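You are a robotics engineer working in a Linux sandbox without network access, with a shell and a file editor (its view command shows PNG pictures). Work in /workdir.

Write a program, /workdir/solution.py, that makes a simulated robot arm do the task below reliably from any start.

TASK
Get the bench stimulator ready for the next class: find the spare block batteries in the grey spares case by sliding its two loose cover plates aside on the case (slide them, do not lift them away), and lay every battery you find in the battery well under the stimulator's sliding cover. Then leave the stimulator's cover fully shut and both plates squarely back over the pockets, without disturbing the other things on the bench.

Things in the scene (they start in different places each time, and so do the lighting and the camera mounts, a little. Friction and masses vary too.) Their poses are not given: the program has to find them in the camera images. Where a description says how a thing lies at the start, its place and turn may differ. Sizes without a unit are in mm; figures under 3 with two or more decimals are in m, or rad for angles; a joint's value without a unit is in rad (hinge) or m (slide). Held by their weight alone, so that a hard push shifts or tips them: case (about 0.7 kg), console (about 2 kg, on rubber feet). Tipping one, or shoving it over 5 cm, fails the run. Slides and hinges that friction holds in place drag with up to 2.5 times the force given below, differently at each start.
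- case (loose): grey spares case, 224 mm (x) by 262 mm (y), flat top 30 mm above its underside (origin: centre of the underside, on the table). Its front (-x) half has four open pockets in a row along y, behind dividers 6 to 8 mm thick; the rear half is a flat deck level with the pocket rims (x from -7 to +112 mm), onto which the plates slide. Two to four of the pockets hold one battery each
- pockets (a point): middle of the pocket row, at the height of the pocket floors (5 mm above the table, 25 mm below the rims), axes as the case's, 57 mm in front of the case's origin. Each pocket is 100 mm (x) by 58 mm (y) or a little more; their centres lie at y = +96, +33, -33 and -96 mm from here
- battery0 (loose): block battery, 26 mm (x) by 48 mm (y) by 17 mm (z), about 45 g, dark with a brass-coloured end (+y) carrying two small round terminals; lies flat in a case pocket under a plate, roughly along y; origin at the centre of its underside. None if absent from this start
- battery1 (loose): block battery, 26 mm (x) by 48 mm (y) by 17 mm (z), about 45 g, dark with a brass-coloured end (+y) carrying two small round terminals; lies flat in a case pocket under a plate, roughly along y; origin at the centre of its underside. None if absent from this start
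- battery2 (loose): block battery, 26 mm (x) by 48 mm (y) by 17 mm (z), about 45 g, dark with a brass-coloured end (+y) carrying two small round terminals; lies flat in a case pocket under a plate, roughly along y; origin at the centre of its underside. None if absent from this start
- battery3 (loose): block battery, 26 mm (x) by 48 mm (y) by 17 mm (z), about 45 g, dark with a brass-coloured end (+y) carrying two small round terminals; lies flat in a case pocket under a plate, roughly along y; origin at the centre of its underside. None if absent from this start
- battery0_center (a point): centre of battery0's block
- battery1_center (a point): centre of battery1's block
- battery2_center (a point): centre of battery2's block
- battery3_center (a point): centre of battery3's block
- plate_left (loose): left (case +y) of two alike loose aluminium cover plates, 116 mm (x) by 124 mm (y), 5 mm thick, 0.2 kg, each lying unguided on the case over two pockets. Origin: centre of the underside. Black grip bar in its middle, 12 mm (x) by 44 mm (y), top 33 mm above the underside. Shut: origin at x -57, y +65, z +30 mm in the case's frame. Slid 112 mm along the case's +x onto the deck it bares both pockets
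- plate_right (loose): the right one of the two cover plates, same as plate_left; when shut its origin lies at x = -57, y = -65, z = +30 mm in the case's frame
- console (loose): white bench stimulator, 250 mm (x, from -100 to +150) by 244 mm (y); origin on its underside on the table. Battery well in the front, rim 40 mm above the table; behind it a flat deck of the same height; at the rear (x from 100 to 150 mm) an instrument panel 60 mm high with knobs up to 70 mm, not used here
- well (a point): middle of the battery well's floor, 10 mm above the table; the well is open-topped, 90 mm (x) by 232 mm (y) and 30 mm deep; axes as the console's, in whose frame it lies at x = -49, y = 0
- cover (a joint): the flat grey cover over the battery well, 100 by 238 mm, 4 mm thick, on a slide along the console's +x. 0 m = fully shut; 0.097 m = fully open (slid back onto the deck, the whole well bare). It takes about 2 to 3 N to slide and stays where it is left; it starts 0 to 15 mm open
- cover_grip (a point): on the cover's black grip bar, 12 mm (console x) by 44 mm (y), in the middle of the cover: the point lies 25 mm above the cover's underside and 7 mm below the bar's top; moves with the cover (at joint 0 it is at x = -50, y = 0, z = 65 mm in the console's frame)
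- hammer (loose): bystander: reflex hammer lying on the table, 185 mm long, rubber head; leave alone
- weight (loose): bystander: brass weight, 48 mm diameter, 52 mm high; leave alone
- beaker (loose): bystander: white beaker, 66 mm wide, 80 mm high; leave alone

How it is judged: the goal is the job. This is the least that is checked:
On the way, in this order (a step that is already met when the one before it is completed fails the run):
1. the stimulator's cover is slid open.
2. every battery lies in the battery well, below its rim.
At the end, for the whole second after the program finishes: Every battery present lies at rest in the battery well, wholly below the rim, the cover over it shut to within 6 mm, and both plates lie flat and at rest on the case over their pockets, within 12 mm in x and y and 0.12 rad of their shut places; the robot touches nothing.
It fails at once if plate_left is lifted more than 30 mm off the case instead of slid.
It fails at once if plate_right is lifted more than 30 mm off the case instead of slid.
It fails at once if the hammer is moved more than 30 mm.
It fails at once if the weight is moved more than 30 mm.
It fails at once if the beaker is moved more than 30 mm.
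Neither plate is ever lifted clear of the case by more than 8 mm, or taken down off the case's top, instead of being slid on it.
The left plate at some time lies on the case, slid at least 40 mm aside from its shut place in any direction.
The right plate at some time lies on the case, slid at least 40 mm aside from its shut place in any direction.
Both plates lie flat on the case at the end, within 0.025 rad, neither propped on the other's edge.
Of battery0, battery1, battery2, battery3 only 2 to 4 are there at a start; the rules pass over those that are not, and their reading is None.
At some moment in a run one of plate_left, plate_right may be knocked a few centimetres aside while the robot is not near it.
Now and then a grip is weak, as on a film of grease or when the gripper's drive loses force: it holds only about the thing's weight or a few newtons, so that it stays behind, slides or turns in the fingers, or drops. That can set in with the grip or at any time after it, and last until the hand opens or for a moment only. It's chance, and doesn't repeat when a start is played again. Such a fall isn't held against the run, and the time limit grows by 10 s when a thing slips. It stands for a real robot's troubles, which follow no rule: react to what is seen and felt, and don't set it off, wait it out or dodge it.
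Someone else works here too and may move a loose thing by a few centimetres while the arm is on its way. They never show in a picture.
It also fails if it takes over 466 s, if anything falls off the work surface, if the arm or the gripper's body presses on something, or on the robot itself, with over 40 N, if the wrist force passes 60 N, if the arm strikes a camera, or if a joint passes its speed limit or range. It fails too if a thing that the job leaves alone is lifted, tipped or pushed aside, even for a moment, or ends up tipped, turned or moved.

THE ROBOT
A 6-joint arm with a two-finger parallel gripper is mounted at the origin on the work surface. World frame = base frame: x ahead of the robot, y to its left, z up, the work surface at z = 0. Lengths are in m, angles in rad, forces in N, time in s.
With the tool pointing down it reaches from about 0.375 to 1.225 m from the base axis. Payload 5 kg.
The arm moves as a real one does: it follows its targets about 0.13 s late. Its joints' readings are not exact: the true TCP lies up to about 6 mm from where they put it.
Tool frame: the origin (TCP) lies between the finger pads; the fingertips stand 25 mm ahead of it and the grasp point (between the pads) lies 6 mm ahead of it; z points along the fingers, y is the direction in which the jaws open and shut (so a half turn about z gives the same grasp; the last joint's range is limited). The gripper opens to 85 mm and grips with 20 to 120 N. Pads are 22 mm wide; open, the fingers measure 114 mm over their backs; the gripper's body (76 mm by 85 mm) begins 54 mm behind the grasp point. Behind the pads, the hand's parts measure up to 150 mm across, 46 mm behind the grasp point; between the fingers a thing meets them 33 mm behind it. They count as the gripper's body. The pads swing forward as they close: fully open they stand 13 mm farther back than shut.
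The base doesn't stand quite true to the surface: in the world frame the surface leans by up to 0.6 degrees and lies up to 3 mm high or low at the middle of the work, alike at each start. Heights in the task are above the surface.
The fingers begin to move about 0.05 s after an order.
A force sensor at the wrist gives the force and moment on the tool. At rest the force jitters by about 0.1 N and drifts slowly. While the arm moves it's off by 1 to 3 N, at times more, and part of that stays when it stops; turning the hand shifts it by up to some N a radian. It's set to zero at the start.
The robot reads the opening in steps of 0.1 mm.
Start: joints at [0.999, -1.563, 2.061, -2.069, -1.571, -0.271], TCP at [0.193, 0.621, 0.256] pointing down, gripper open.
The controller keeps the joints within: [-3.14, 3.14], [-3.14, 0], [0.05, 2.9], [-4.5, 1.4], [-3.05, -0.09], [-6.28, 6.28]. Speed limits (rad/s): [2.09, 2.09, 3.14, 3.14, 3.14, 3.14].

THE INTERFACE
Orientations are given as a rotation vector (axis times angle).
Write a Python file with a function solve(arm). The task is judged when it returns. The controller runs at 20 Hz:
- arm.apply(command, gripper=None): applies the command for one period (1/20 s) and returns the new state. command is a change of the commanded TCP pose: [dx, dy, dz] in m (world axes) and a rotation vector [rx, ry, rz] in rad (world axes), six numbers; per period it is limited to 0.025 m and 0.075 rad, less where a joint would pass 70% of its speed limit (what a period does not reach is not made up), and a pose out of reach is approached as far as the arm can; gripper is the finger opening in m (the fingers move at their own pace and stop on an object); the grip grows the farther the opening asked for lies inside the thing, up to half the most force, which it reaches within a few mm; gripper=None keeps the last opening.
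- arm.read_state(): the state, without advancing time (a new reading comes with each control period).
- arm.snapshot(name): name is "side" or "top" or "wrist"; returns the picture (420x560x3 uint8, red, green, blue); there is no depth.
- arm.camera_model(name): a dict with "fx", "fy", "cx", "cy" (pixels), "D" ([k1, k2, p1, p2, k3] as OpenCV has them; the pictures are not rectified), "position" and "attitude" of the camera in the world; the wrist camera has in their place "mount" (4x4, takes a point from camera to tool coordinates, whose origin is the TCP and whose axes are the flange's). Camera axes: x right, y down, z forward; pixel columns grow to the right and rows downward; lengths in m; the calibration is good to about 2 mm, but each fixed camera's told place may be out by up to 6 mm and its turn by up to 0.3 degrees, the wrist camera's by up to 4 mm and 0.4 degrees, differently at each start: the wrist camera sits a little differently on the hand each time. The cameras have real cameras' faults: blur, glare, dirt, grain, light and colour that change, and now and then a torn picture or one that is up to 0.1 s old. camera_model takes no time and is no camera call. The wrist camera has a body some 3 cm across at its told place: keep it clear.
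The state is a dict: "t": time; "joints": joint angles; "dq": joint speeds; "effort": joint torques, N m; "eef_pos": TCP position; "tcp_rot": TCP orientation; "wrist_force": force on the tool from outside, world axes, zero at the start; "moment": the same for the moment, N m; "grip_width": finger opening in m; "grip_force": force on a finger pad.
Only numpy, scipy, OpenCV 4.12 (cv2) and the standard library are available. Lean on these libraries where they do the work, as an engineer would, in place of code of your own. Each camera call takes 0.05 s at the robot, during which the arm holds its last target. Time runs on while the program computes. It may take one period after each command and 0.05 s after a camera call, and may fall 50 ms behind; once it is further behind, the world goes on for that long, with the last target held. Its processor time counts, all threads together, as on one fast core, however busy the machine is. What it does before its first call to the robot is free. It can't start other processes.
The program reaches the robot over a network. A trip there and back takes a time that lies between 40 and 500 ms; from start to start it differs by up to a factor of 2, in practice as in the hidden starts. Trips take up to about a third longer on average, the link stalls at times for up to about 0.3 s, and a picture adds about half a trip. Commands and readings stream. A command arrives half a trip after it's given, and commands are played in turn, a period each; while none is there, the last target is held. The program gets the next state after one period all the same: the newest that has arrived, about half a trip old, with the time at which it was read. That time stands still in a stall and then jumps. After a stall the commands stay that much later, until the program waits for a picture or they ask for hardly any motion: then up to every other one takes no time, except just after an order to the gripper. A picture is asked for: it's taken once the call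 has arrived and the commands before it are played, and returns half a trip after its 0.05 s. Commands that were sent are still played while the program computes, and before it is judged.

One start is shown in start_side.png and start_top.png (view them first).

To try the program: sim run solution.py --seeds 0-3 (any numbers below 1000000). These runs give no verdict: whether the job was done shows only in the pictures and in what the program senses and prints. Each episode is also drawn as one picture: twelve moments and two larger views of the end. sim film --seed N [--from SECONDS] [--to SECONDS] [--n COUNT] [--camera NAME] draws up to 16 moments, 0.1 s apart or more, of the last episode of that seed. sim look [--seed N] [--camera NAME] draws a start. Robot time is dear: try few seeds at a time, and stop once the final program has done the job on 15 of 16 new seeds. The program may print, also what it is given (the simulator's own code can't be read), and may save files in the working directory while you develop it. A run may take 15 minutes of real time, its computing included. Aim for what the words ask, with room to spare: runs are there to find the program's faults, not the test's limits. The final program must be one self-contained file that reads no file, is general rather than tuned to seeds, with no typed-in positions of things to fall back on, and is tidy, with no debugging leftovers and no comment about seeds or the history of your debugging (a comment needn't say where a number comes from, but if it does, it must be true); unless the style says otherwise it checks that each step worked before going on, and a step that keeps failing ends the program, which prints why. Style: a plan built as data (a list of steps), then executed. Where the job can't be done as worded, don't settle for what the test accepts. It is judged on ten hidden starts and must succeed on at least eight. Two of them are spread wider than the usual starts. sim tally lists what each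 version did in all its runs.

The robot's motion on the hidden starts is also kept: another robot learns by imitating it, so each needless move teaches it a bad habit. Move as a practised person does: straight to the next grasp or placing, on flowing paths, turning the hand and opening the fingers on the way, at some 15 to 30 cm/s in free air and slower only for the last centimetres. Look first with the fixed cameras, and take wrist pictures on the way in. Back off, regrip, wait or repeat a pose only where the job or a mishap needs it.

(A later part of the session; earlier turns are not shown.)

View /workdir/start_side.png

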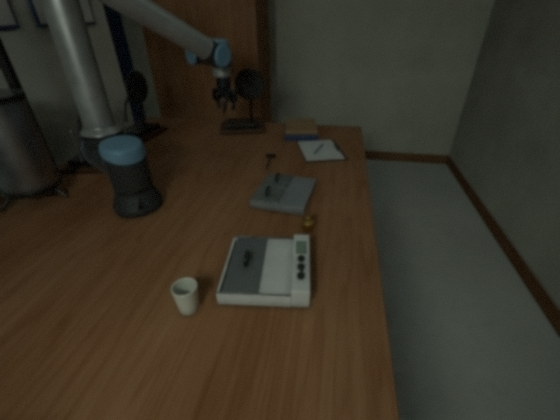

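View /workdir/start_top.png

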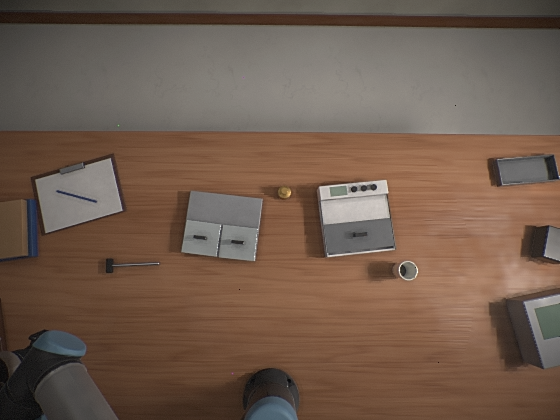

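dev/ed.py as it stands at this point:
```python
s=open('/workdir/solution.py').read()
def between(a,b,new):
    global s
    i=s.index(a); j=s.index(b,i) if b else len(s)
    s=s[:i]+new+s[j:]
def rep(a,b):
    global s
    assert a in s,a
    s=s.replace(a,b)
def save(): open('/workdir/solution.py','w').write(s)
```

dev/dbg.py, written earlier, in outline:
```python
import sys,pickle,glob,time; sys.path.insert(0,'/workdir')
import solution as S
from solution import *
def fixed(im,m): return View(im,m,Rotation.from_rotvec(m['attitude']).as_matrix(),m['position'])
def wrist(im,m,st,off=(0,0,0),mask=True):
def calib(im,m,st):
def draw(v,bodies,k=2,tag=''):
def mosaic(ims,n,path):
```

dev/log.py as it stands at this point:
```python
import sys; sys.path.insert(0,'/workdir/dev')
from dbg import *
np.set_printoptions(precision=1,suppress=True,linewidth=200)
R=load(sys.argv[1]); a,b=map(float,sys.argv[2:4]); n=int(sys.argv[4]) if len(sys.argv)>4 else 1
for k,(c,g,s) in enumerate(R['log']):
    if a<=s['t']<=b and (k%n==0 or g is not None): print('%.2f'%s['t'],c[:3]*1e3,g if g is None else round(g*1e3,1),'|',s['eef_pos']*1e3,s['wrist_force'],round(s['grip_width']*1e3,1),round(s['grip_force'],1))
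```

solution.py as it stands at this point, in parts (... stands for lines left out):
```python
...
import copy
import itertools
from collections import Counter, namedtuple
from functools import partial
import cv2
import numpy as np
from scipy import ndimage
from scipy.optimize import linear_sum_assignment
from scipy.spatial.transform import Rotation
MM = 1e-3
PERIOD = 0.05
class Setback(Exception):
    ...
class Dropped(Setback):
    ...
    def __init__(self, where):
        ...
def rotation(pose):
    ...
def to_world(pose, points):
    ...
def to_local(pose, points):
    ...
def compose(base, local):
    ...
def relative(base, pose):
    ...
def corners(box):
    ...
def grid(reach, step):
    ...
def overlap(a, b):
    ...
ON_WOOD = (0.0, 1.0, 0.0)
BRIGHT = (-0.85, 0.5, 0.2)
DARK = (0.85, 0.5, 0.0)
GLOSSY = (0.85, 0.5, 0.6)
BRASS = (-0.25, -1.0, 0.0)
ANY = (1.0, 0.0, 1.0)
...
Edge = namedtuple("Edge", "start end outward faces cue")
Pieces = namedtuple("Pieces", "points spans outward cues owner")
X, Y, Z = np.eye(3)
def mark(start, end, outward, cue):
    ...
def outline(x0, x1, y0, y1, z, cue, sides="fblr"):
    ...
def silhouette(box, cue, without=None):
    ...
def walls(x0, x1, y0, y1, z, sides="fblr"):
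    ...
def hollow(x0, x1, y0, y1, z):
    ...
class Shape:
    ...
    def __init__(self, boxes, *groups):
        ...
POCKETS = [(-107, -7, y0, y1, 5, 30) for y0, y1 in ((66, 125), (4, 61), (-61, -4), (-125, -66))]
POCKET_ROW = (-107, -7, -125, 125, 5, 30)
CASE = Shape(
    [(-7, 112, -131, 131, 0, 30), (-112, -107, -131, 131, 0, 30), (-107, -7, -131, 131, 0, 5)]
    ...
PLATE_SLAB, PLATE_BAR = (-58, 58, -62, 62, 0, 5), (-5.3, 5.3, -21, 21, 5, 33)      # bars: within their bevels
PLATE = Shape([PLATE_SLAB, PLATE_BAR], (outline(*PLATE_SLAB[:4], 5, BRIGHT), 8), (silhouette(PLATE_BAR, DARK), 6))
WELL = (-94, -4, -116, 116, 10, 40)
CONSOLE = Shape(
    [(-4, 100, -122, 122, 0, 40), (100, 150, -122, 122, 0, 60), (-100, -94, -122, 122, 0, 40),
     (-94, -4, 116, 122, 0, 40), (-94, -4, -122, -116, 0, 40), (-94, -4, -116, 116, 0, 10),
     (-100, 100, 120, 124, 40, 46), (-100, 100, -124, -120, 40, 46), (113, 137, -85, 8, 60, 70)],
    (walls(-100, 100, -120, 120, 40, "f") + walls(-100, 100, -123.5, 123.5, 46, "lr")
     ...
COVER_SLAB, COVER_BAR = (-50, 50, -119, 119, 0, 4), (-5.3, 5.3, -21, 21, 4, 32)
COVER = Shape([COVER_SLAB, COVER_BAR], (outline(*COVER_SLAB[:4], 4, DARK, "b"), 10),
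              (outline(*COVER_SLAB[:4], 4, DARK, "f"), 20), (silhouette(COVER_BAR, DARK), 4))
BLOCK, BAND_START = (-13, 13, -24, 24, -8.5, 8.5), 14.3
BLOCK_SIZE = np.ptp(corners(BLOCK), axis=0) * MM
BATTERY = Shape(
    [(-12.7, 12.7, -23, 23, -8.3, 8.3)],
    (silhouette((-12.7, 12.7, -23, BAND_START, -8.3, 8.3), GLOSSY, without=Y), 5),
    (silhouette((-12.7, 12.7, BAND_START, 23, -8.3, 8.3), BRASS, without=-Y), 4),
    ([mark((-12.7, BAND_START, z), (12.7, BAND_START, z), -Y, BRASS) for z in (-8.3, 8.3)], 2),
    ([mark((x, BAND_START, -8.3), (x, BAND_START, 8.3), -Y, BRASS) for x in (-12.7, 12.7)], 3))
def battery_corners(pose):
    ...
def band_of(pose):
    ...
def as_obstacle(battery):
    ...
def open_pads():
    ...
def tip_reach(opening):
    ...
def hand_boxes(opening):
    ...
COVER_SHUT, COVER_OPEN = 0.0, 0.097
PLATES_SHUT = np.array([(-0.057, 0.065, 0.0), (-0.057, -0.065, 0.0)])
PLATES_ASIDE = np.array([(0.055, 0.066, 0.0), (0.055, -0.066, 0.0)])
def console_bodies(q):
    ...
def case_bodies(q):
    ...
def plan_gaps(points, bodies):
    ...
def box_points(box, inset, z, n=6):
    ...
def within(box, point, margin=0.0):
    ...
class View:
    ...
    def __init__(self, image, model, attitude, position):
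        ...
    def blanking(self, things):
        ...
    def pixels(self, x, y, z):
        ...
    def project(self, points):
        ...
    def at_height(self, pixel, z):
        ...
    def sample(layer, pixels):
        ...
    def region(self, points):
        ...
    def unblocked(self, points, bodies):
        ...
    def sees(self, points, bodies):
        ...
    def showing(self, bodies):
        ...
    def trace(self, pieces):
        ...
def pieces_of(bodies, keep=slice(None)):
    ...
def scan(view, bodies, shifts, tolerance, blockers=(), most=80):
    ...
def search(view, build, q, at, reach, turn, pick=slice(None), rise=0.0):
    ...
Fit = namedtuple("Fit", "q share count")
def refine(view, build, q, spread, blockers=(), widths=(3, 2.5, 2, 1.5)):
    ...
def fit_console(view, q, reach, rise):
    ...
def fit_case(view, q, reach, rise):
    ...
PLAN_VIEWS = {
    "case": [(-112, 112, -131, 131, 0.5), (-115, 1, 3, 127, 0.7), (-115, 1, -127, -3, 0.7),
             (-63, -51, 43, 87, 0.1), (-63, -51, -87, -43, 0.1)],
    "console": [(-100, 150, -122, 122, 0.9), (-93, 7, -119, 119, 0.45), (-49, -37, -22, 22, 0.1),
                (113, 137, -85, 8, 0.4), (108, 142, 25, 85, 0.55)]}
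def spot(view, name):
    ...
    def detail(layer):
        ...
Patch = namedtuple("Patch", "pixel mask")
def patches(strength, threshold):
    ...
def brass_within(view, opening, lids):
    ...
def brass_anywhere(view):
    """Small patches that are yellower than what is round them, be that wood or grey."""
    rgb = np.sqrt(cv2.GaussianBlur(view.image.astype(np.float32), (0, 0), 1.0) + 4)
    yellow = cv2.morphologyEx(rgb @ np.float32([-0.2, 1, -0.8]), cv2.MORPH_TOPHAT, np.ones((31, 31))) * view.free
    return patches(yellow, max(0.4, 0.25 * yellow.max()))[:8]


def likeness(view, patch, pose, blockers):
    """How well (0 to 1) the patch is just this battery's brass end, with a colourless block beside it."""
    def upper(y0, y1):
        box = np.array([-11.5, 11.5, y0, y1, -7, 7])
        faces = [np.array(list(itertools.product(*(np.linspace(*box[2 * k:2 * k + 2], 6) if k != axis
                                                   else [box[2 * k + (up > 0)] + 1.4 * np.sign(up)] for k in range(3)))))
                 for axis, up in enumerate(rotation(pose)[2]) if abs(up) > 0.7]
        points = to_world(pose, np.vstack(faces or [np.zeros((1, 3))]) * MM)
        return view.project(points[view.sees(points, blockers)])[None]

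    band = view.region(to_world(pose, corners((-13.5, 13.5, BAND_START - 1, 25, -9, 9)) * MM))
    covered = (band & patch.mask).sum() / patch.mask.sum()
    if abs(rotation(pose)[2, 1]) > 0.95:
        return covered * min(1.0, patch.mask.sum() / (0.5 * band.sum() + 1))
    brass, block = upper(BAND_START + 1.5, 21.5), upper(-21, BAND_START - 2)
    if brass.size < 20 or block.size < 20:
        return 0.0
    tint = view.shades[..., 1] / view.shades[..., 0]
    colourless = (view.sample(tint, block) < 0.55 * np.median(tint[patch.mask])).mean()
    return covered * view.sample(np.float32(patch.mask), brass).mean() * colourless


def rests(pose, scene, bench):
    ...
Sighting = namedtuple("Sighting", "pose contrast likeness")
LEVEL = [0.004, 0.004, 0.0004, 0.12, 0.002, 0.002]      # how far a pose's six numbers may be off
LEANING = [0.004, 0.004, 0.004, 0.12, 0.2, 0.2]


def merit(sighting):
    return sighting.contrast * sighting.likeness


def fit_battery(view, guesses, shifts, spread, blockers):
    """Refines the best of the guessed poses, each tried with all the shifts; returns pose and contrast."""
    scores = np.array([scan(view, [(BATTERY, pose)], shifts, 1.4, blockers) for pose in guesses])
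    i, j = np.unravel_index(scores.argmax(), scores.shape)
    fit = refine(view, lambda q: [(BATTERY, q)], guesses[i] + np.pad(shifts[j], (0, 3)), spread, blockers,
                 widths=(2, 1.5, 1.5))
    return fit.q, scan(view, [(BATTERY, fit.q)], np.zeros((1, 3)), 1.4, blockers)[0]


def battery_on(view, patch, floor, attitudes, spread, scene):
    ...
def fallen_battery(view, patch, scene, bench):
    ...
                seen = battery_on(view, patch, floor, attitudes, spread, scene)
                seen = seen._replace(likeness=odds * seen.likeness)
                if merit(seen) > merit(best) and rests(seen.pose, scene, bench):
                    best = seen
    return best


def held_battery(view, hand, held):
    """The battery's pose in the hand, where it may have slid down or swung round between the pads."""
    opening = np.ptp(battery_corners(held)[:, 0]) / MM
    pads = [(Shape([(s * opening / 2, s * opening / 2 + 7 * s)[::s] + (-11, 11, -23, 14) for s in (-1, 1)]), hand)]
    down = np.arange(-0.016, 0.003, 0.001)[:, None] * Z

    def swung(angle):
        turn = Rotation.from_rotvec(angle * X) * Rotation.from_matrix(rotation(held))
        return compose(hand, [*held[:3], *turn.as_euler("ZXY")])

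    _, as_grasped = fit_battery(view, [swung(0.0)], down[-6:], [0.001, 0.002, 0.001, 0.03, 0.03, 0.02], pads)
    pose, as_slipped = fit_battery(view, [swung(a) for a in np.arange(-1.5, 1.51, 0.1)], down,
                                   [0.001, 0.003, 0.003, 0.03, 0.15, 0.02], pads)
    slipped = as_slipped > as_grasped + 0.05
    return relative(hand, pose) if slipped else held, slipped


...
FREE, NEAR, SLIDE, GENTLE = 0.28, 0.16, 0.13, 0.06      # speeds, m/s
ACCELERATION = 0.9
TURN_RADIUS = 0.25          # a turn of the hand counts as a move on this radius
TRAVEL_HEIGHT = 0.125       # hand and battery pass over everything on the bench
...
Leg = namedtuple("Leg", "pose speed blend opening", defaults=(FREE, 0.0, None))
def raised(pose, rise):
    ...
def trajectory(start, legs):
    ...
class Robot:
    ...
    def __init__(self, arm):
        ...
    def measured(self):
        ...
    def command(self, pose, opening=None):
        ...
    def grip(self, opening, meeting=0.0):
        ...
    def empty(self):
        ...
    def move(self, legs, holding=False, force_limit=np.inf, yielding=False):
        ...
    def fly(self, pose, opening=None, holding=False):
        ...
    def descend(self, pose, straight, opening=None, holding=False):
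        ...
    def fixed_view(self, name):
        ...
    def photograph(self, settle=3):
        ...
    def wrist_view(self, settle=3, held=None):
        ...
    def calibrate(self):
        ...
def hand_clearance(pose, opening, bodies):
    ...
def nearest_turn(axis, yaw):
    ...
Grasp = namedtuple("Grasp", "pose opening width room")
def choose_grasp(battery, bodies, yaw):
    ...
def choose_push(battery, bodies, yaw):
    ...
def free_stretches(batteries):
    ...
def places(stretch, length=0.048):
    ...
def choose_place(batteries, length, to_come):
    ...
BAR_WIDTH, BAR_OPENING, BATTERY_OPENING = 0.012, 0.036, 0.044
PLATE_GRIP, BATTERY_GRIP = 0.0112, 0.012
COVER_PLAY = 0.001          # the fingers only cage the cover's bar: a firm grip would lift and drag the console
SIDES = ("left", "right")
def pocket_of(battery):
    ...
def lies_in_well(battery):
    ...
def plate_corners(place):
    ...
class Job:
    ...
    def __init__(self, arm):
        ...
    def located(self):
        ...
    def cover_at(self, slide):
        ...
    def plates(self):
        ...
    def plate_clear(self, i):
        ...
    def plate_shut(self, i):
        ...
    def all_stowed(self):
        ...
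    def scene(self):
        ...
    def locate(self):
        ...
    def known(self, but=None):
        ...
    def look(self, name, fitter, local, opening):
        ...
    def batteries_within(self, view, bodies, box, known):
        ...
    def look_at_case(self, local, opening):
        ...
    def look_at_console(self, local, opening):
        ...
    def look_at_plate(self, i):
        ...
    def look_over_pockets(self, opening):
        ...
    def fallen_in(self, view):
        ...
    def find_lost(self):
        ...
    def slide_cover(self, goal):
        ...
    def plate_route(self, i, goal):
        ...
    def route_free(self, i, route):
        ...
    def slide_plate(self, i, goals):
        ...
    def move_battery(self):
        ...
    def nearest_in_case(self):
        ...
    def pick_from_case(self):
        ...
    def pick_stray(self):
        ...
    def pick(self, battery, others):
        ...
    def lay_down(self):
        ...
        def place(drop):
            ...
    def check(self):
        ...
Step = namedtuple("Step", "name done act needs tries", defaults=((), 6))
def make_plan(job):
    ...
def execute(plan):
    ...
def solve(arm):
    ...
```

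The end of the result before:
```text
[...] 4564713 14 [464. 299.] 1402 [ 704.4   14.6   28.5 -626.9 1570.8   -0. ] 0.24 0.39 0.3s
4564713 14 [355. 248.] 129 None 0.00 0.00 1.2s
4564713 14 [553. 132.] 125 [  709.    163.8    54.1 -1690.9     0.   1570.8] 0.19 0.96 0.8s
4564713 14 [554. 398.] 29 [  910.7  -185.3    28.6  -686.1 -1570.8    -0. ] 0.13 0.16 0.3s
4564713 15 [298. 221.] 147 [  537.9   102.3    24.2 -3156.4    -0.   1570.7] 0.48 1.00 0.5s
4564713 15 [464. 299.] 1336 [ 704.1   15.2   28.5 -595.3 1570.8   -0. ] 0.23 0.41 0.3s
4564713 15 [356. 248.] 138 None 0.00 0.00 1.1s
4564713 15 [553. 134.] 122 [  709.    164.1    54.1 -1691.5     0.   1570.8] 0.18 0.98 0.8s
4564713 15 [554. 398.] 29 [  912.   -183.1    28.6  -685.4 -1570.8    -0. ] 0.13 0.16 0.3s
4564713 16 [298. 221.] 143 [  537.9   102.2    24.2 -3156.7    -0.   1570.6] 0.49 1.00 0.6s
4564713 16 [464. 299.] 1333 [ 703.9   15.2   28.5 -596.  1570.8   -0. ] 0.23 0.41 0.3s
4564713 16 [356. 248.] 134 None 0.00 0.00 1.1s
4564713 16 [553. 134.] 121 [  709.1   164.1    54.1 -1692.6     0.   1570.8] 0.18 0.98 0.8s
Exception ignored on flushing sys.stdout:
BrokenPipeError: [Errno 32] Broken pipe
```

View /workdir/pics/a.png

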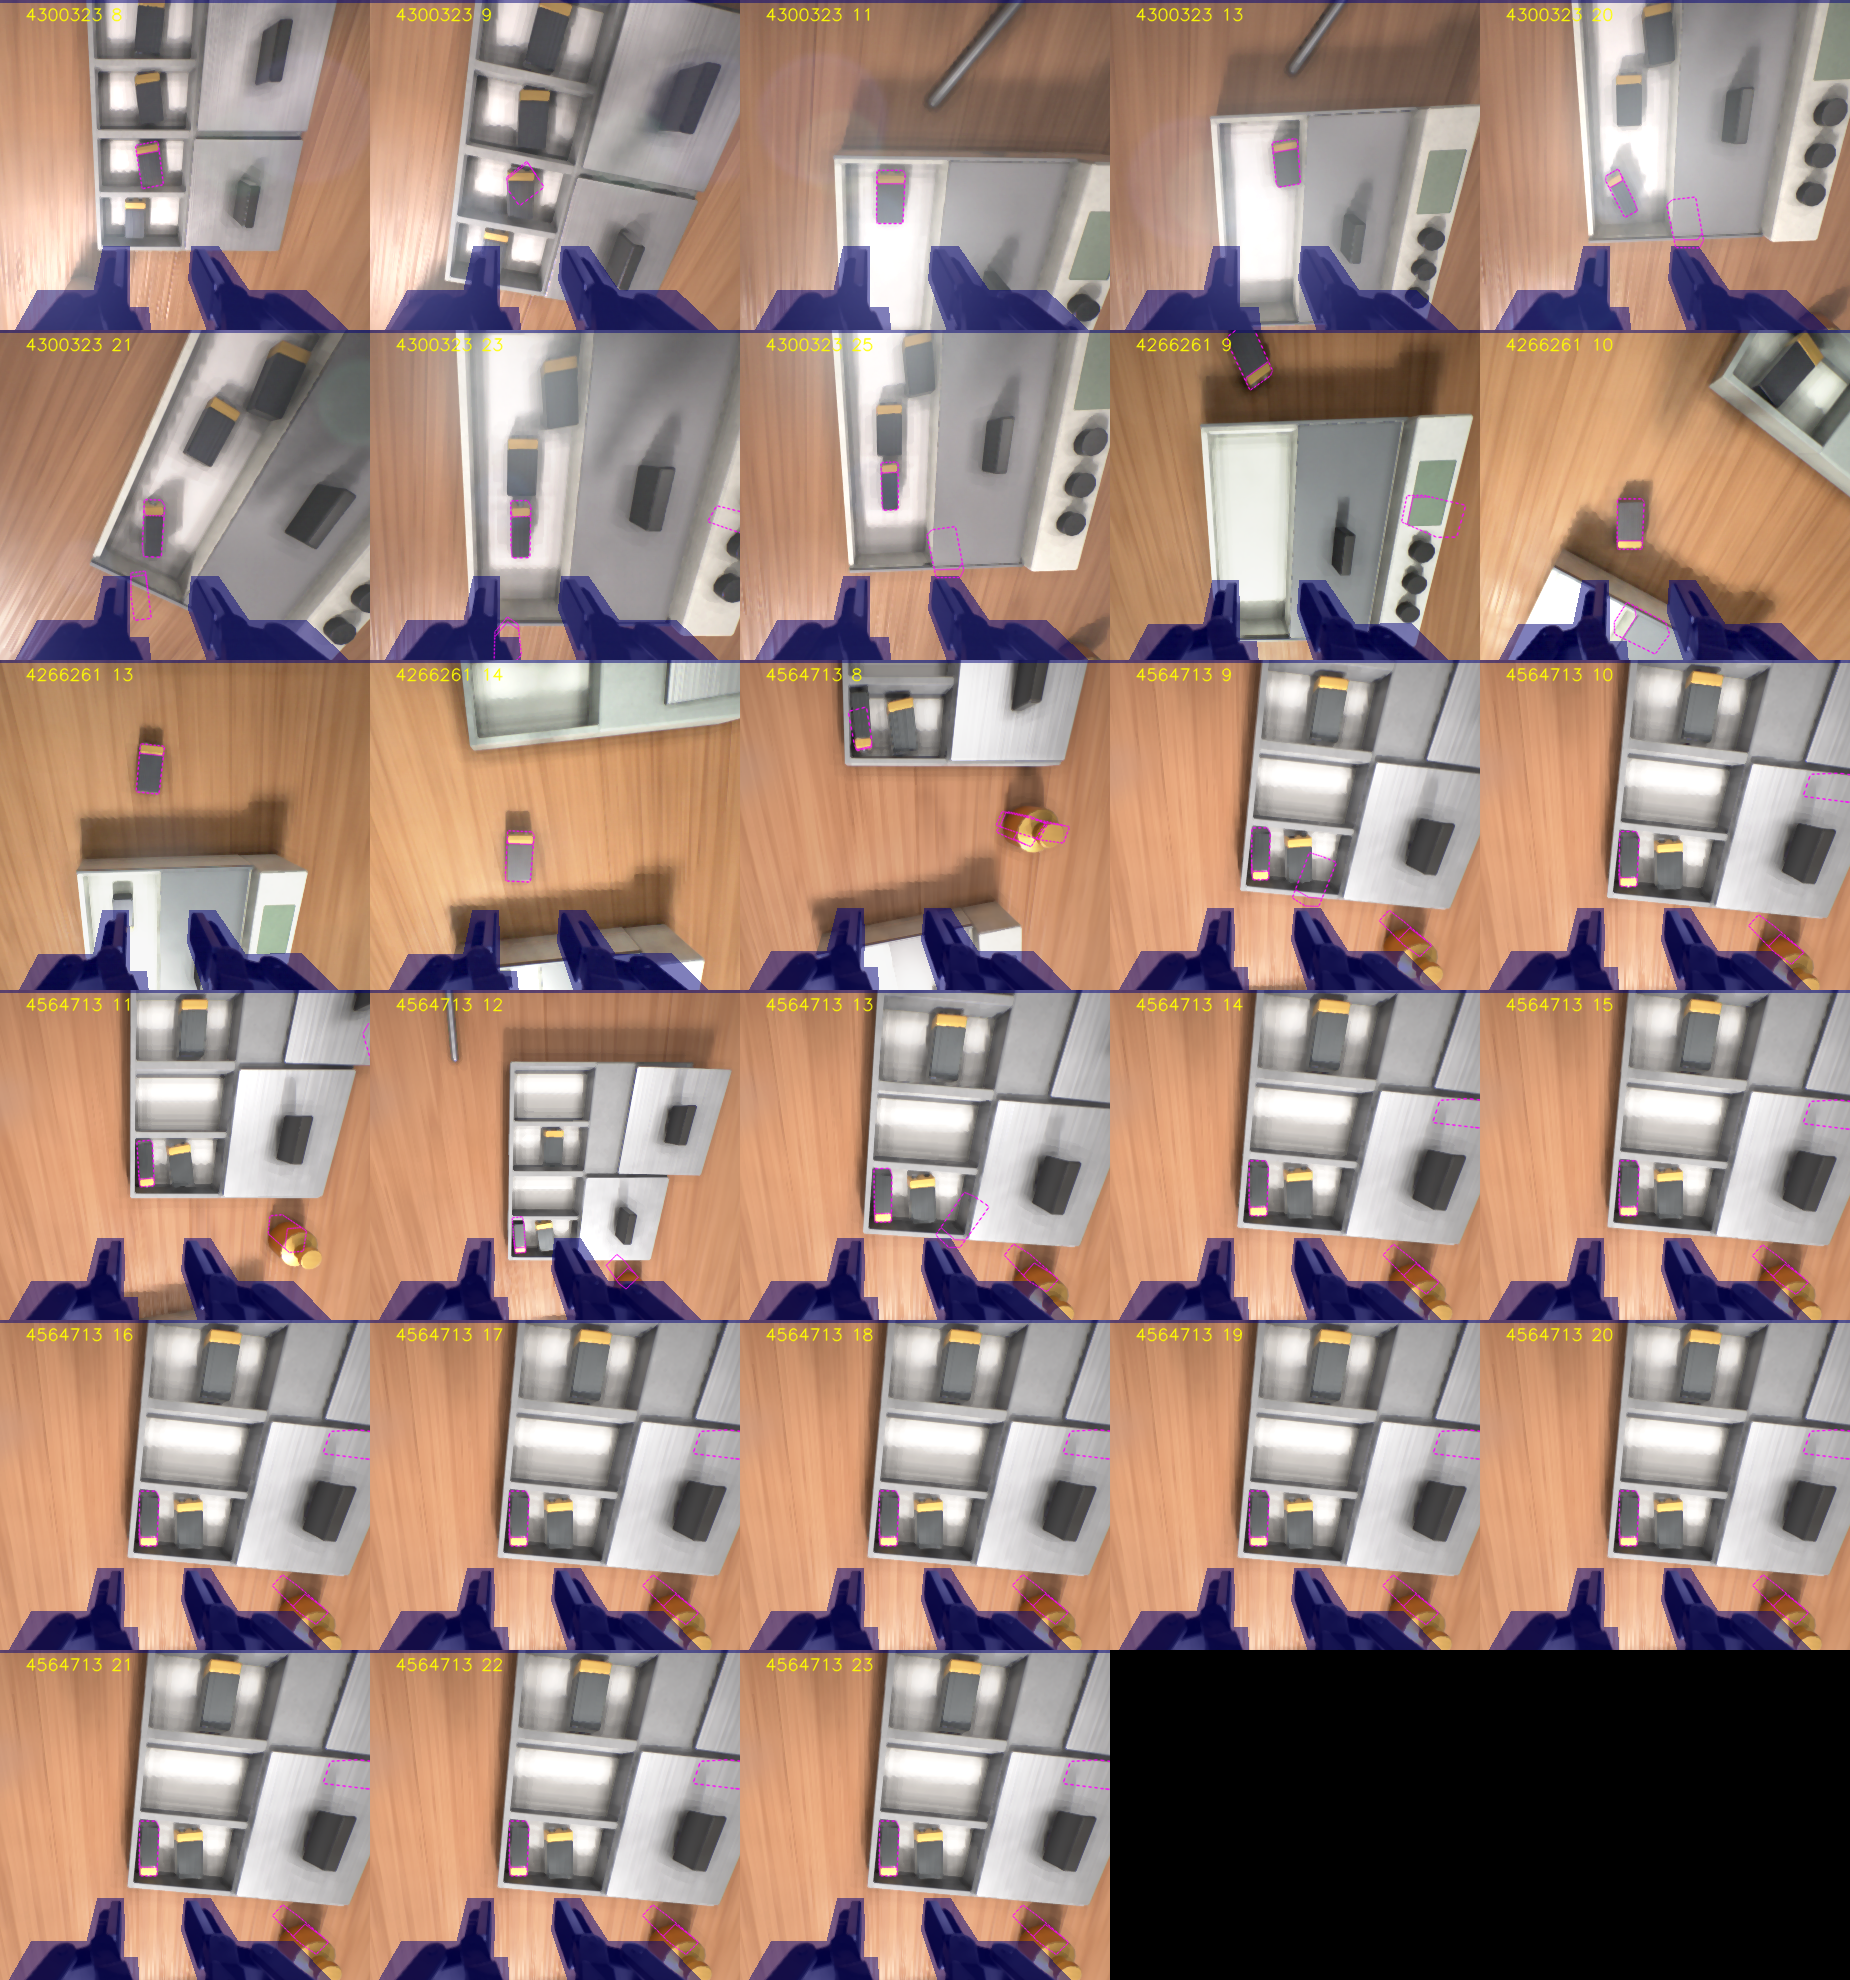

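```bash
cd /workdir; python3 - <<'E'
import sys; sys.path.insert(0,'dev')
from ed import *
between("def likeness","def rests",'''def face_points(box):
    """Points spread over the faces of a box given in millimetres, and the faces' normals."""
    lines = [np.linspace(low + 1.3, high - 1.3, 6) for low, high in np.reshape(box, (3, 2))]
    rows = [(point, side * np.eye(3)[axis]) for axis in range(3) for side in (-1, 1)
            for point in itertools.product(*lines[:axis], [box[2 * axis + (side > 0)]], *lines[axis + 1:])]
    points, normals = map(np.array, zip(*rows))
    return points * MM, normals


BRASS_FACES = face_points((-13, 13, BAND_START, 23, -8.5, 8.5))
DARK_FACES = face_points((-13, 13, -23, BAND_START - 1, -8.5, 8.5))


def likeness(view, patch, pose, blockers):
    """How well (0 to 1) the patch is just this battery's brass end, with a colourless block beside it."""
    def pixels(faces, inner, towards):
        points, normals = faces
        points = to_world(pose, points[(normals @ inner < 1) & (normals @ (towards @ rotation(pose)) > 0.3)])
        return view.project(points[view.sees(points, blockers)])[None] if len(points) else np.zeros(0)

    sight = (view.position - pose[:3]) / np.linalg.norm(view.position - pose[:3])
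    band = view.region(to_world(pose, corners((-13.5, 13.5, BAND_START - 1, 25, -9, 9)) * MM))
    brass, block = pixels(BRASS_FACES, -Y, Z), pixels(DARK_FACES, Y, sight)
    tint = view.shades[..., 1] / view.shades[..., 0]
    covered = (band & patch.mask).sum() / patch.mask.sum()
    filled = view.sample(np.float32(patch.mask), brass).mean() if brass.size > 20 else 0.7
    colourless = (view.sample(tint, block) < 0.55 * np.median(tint[patch.mask])).mean() if block.size > 20 else 0.7
    return covered * filled * colourless


''')
between("def fit_battery","def held_battery",'''def fit_battery(view, guesses, shifts, spread, blockers, count=1):
    """Refines the `count` best guessed poses, each tried with all the shifts; yields pose and contrast."""
    scores = np.array([scan(view, [(BATTERY, pose)], shifts, 1.4, blockers) for pose in guesses])
    for i in np.argsort(-scores.max(1))[:count]:
        fit = refine(view, lambda q: [(BATTERY, q)], guesses[i] + np.pad(shifts[scores[i].argmax()], (0, 3)),
                     spread, blockers, widths=(2, 1.5, 1.5))
        yield fit.q, scan(view, [(BATTERY, fit.q)], np.zeros((1, 3)), 1.4, blockers)[0]


def batteries_on(view, patch, floor, attitudes, spread, scene, count):
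    """The likeliest batteries, in the attitudes (yaw, pitch, roll) on a floor, whose brass end is the patch."""
    guesses = []
    for attitude in attitudes:
        pose = np.array([0, 0, 0, *attitude])
        band, height = band_of(pose), floor - battery_corners(pose)[:, 2].min()
        pose[:3] = view.at_height(patch.pixel, height + band[2]) - band
        guesses.append(pose)
    return [Sighting(pose, contrast, likeness(view, patch, pose, scene))
            for pose, contrast in fit_battery(view, guesses, grid(0.006, 0.0012), spread, scene, count)]


def fallen_battery(view, patch, scene, bench):
    """The battery at a brass patch, lying any way round on whatever is there, or leaning on it."""
    yaws = np.arange(-np.pi, np.pi, np.pi / 18)
    lies = [([(yaw, 0, roll) for yaw in yaws], LEVEL, 1.0) for roll in (0, np.pi / 2)]
    lies += [([(yaw, pitch, 0) for yaw in yaws[:18] for pitch in (-np.pi / 2, np.pi / 2)], LEVEL, 0.95)]
    lies += [([(yaw, *tilt) for yaw in yaws for tilt in tilts], LEANING, 0.85)
             for tilts in ([(0.6, 0), (-0.6, 0)], [(0, 0.7), (0, -0.7)])]
    floors = np.append(bench, plan_gaps(np.zeros(3), scene)[1])
    best = Sighting(None, 0.0, 0.0)
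    for floor in floors[np.unique(floors.round(3), return_index=True)[1]]:
        gaps, tops = plan_gaps(view.at_height(patch.pixel, floor + 0.015) + grid(0.024, 0.003), scene)
        if not np.isclose(np.where(gaps < 0, tops, bench).max(1), floor, atol=MM).any():
            continue
        for attitudes, spread, odds in lies:
            if spread is LEVEL or merit(best) < 0.4:
                for seen in batteries_on(view, patch, floor, attitudes, spread, scene, 3):
                    seen = seen._replace(likeness=odds * seen.likeness)
                    if merit(seen) > merit(best) and rests(seen.pose, scene, bench):
                        best = seen
    return best


''')
rep("_, as_grasped = fit_battery(","(_, as_grasped), = fit_battery(")
rep("    pose, as_slipped = fit_battery(view, [swung(a) for a in np.arange(-1.5, 1.51, 0.1)], down,\n","    (pose, as_slipped), = fit_battery(view, [swung(a) for a in np.arange(-1.5, 1.51, 0.1)], down,\n   ")
save()
E
cat > dev/t9.py <<'E'
import sys; sys.path.insert(0,'/workdir/dev')
from dbg import *
for key,i in(('4300323',9),('4564713',8)):
    R=load(key); p=R['pics'][i]
    v=wrist(p['im'],R['ms']['wrist'],p['st'],p['off']); known=p['known']
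    sc=case_bodies(p['case'])+console_bodies(p['console'])+[as_obstacle(b) for b in known]
    pa=[pa for pa in brass_anywhere(v) if all(np.linalg.norm(pa.pixel-v.project(band_of(k)))>10 for k in known)][0]
    for roll in(0,np.pi/2):
        for s in batteries_on(v,pa,p['case'][2]+.005,[(y,0,roll) for y in np.arange(-np.pi,np.pi,np.pi/18)],LEVEL,sc,3):
            print(relative(p['case'][:4],s.pose)*1e3,'%.2f %.2f'%s[1:],rests(s.pose,sc,p['case'][2]))
    print(fallen_battery(v,pa,sc,p['case'][2]), fit_case(v,p['case'],.01,0).q*1e3,p['case']*1e3)
E
python3 dev/t9.py
```

```text
[  -54.1     2.8    13.5 -3018.8    -0.      0. ] 0.43 0.93 False
[  -55.8     2.6    13.5 -2939.     -0.      0. ] 0.40 0.96 False
[-48.8 -33.3  13.5 179.1  -0.    0. ] 0.41 0.97 True
[  -55.9     4.4    18.  -3024.6    -0.   1570.8] 0.33 0.80 False
[  -62.     -2.1    18.  -2360.7    -0.   1570.8] 0.19 0.42 False
[ -57.3  -33.3   18.   -58.8   -0.  1570.8] 0.31 0.72 True
Sighting(pose=array([ 0.6, -0.3,  0. ,  0.3, -0. ,  0. ]), contrast=np.float32(0.40946046), likeness=np.float64(0.9724392294883728)) [ 608.3 -294.2    4.4   85.8   57.3   65.1  -10.6   54.2  -66.9   -7.6] [ 608.7 -294.5    4.2   83.5   57.2   65.4   -5.2   54.5  -66.5   -3.7]
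[  -99.    -93.4    13.5 -3071.7    -0.1    -0. ] 0.49 0.78 False
[  -95.3   -91.9    13.5 -2859.6    -0.      0. ] 0.37 0.57 False
[ -98.8  -93.3   13.5 3194.5   -0.    -0. ] 0.48 0.79 False
[ -101.5   -93.9    18.  -2710.9    -0.   1570.7] 0.50 0.64 False
[ -104.5   -95.8    18.  -2522.4    -0.   1570.8] 0.48 0.50 False
[  -94.8   -91.9    18.  -3069.2    -0.   1570.8] 0.47 0.65 True
Sighting(pose=array([ 0.5,  0.1,  0. , -3.2, -0. ,  1.6]), contrast=np.float32(0.4660179), likeness=np.float64(0.6537272334098816)) [ 641.2  185.4    6.2 -108.5   98.6   62.5  -25.    54.2  -64.6    5.3] [ 641.7  186.7    6.1 -104.5   98.6   62.5  -25.    53.9  -65.4   -3. ]
```

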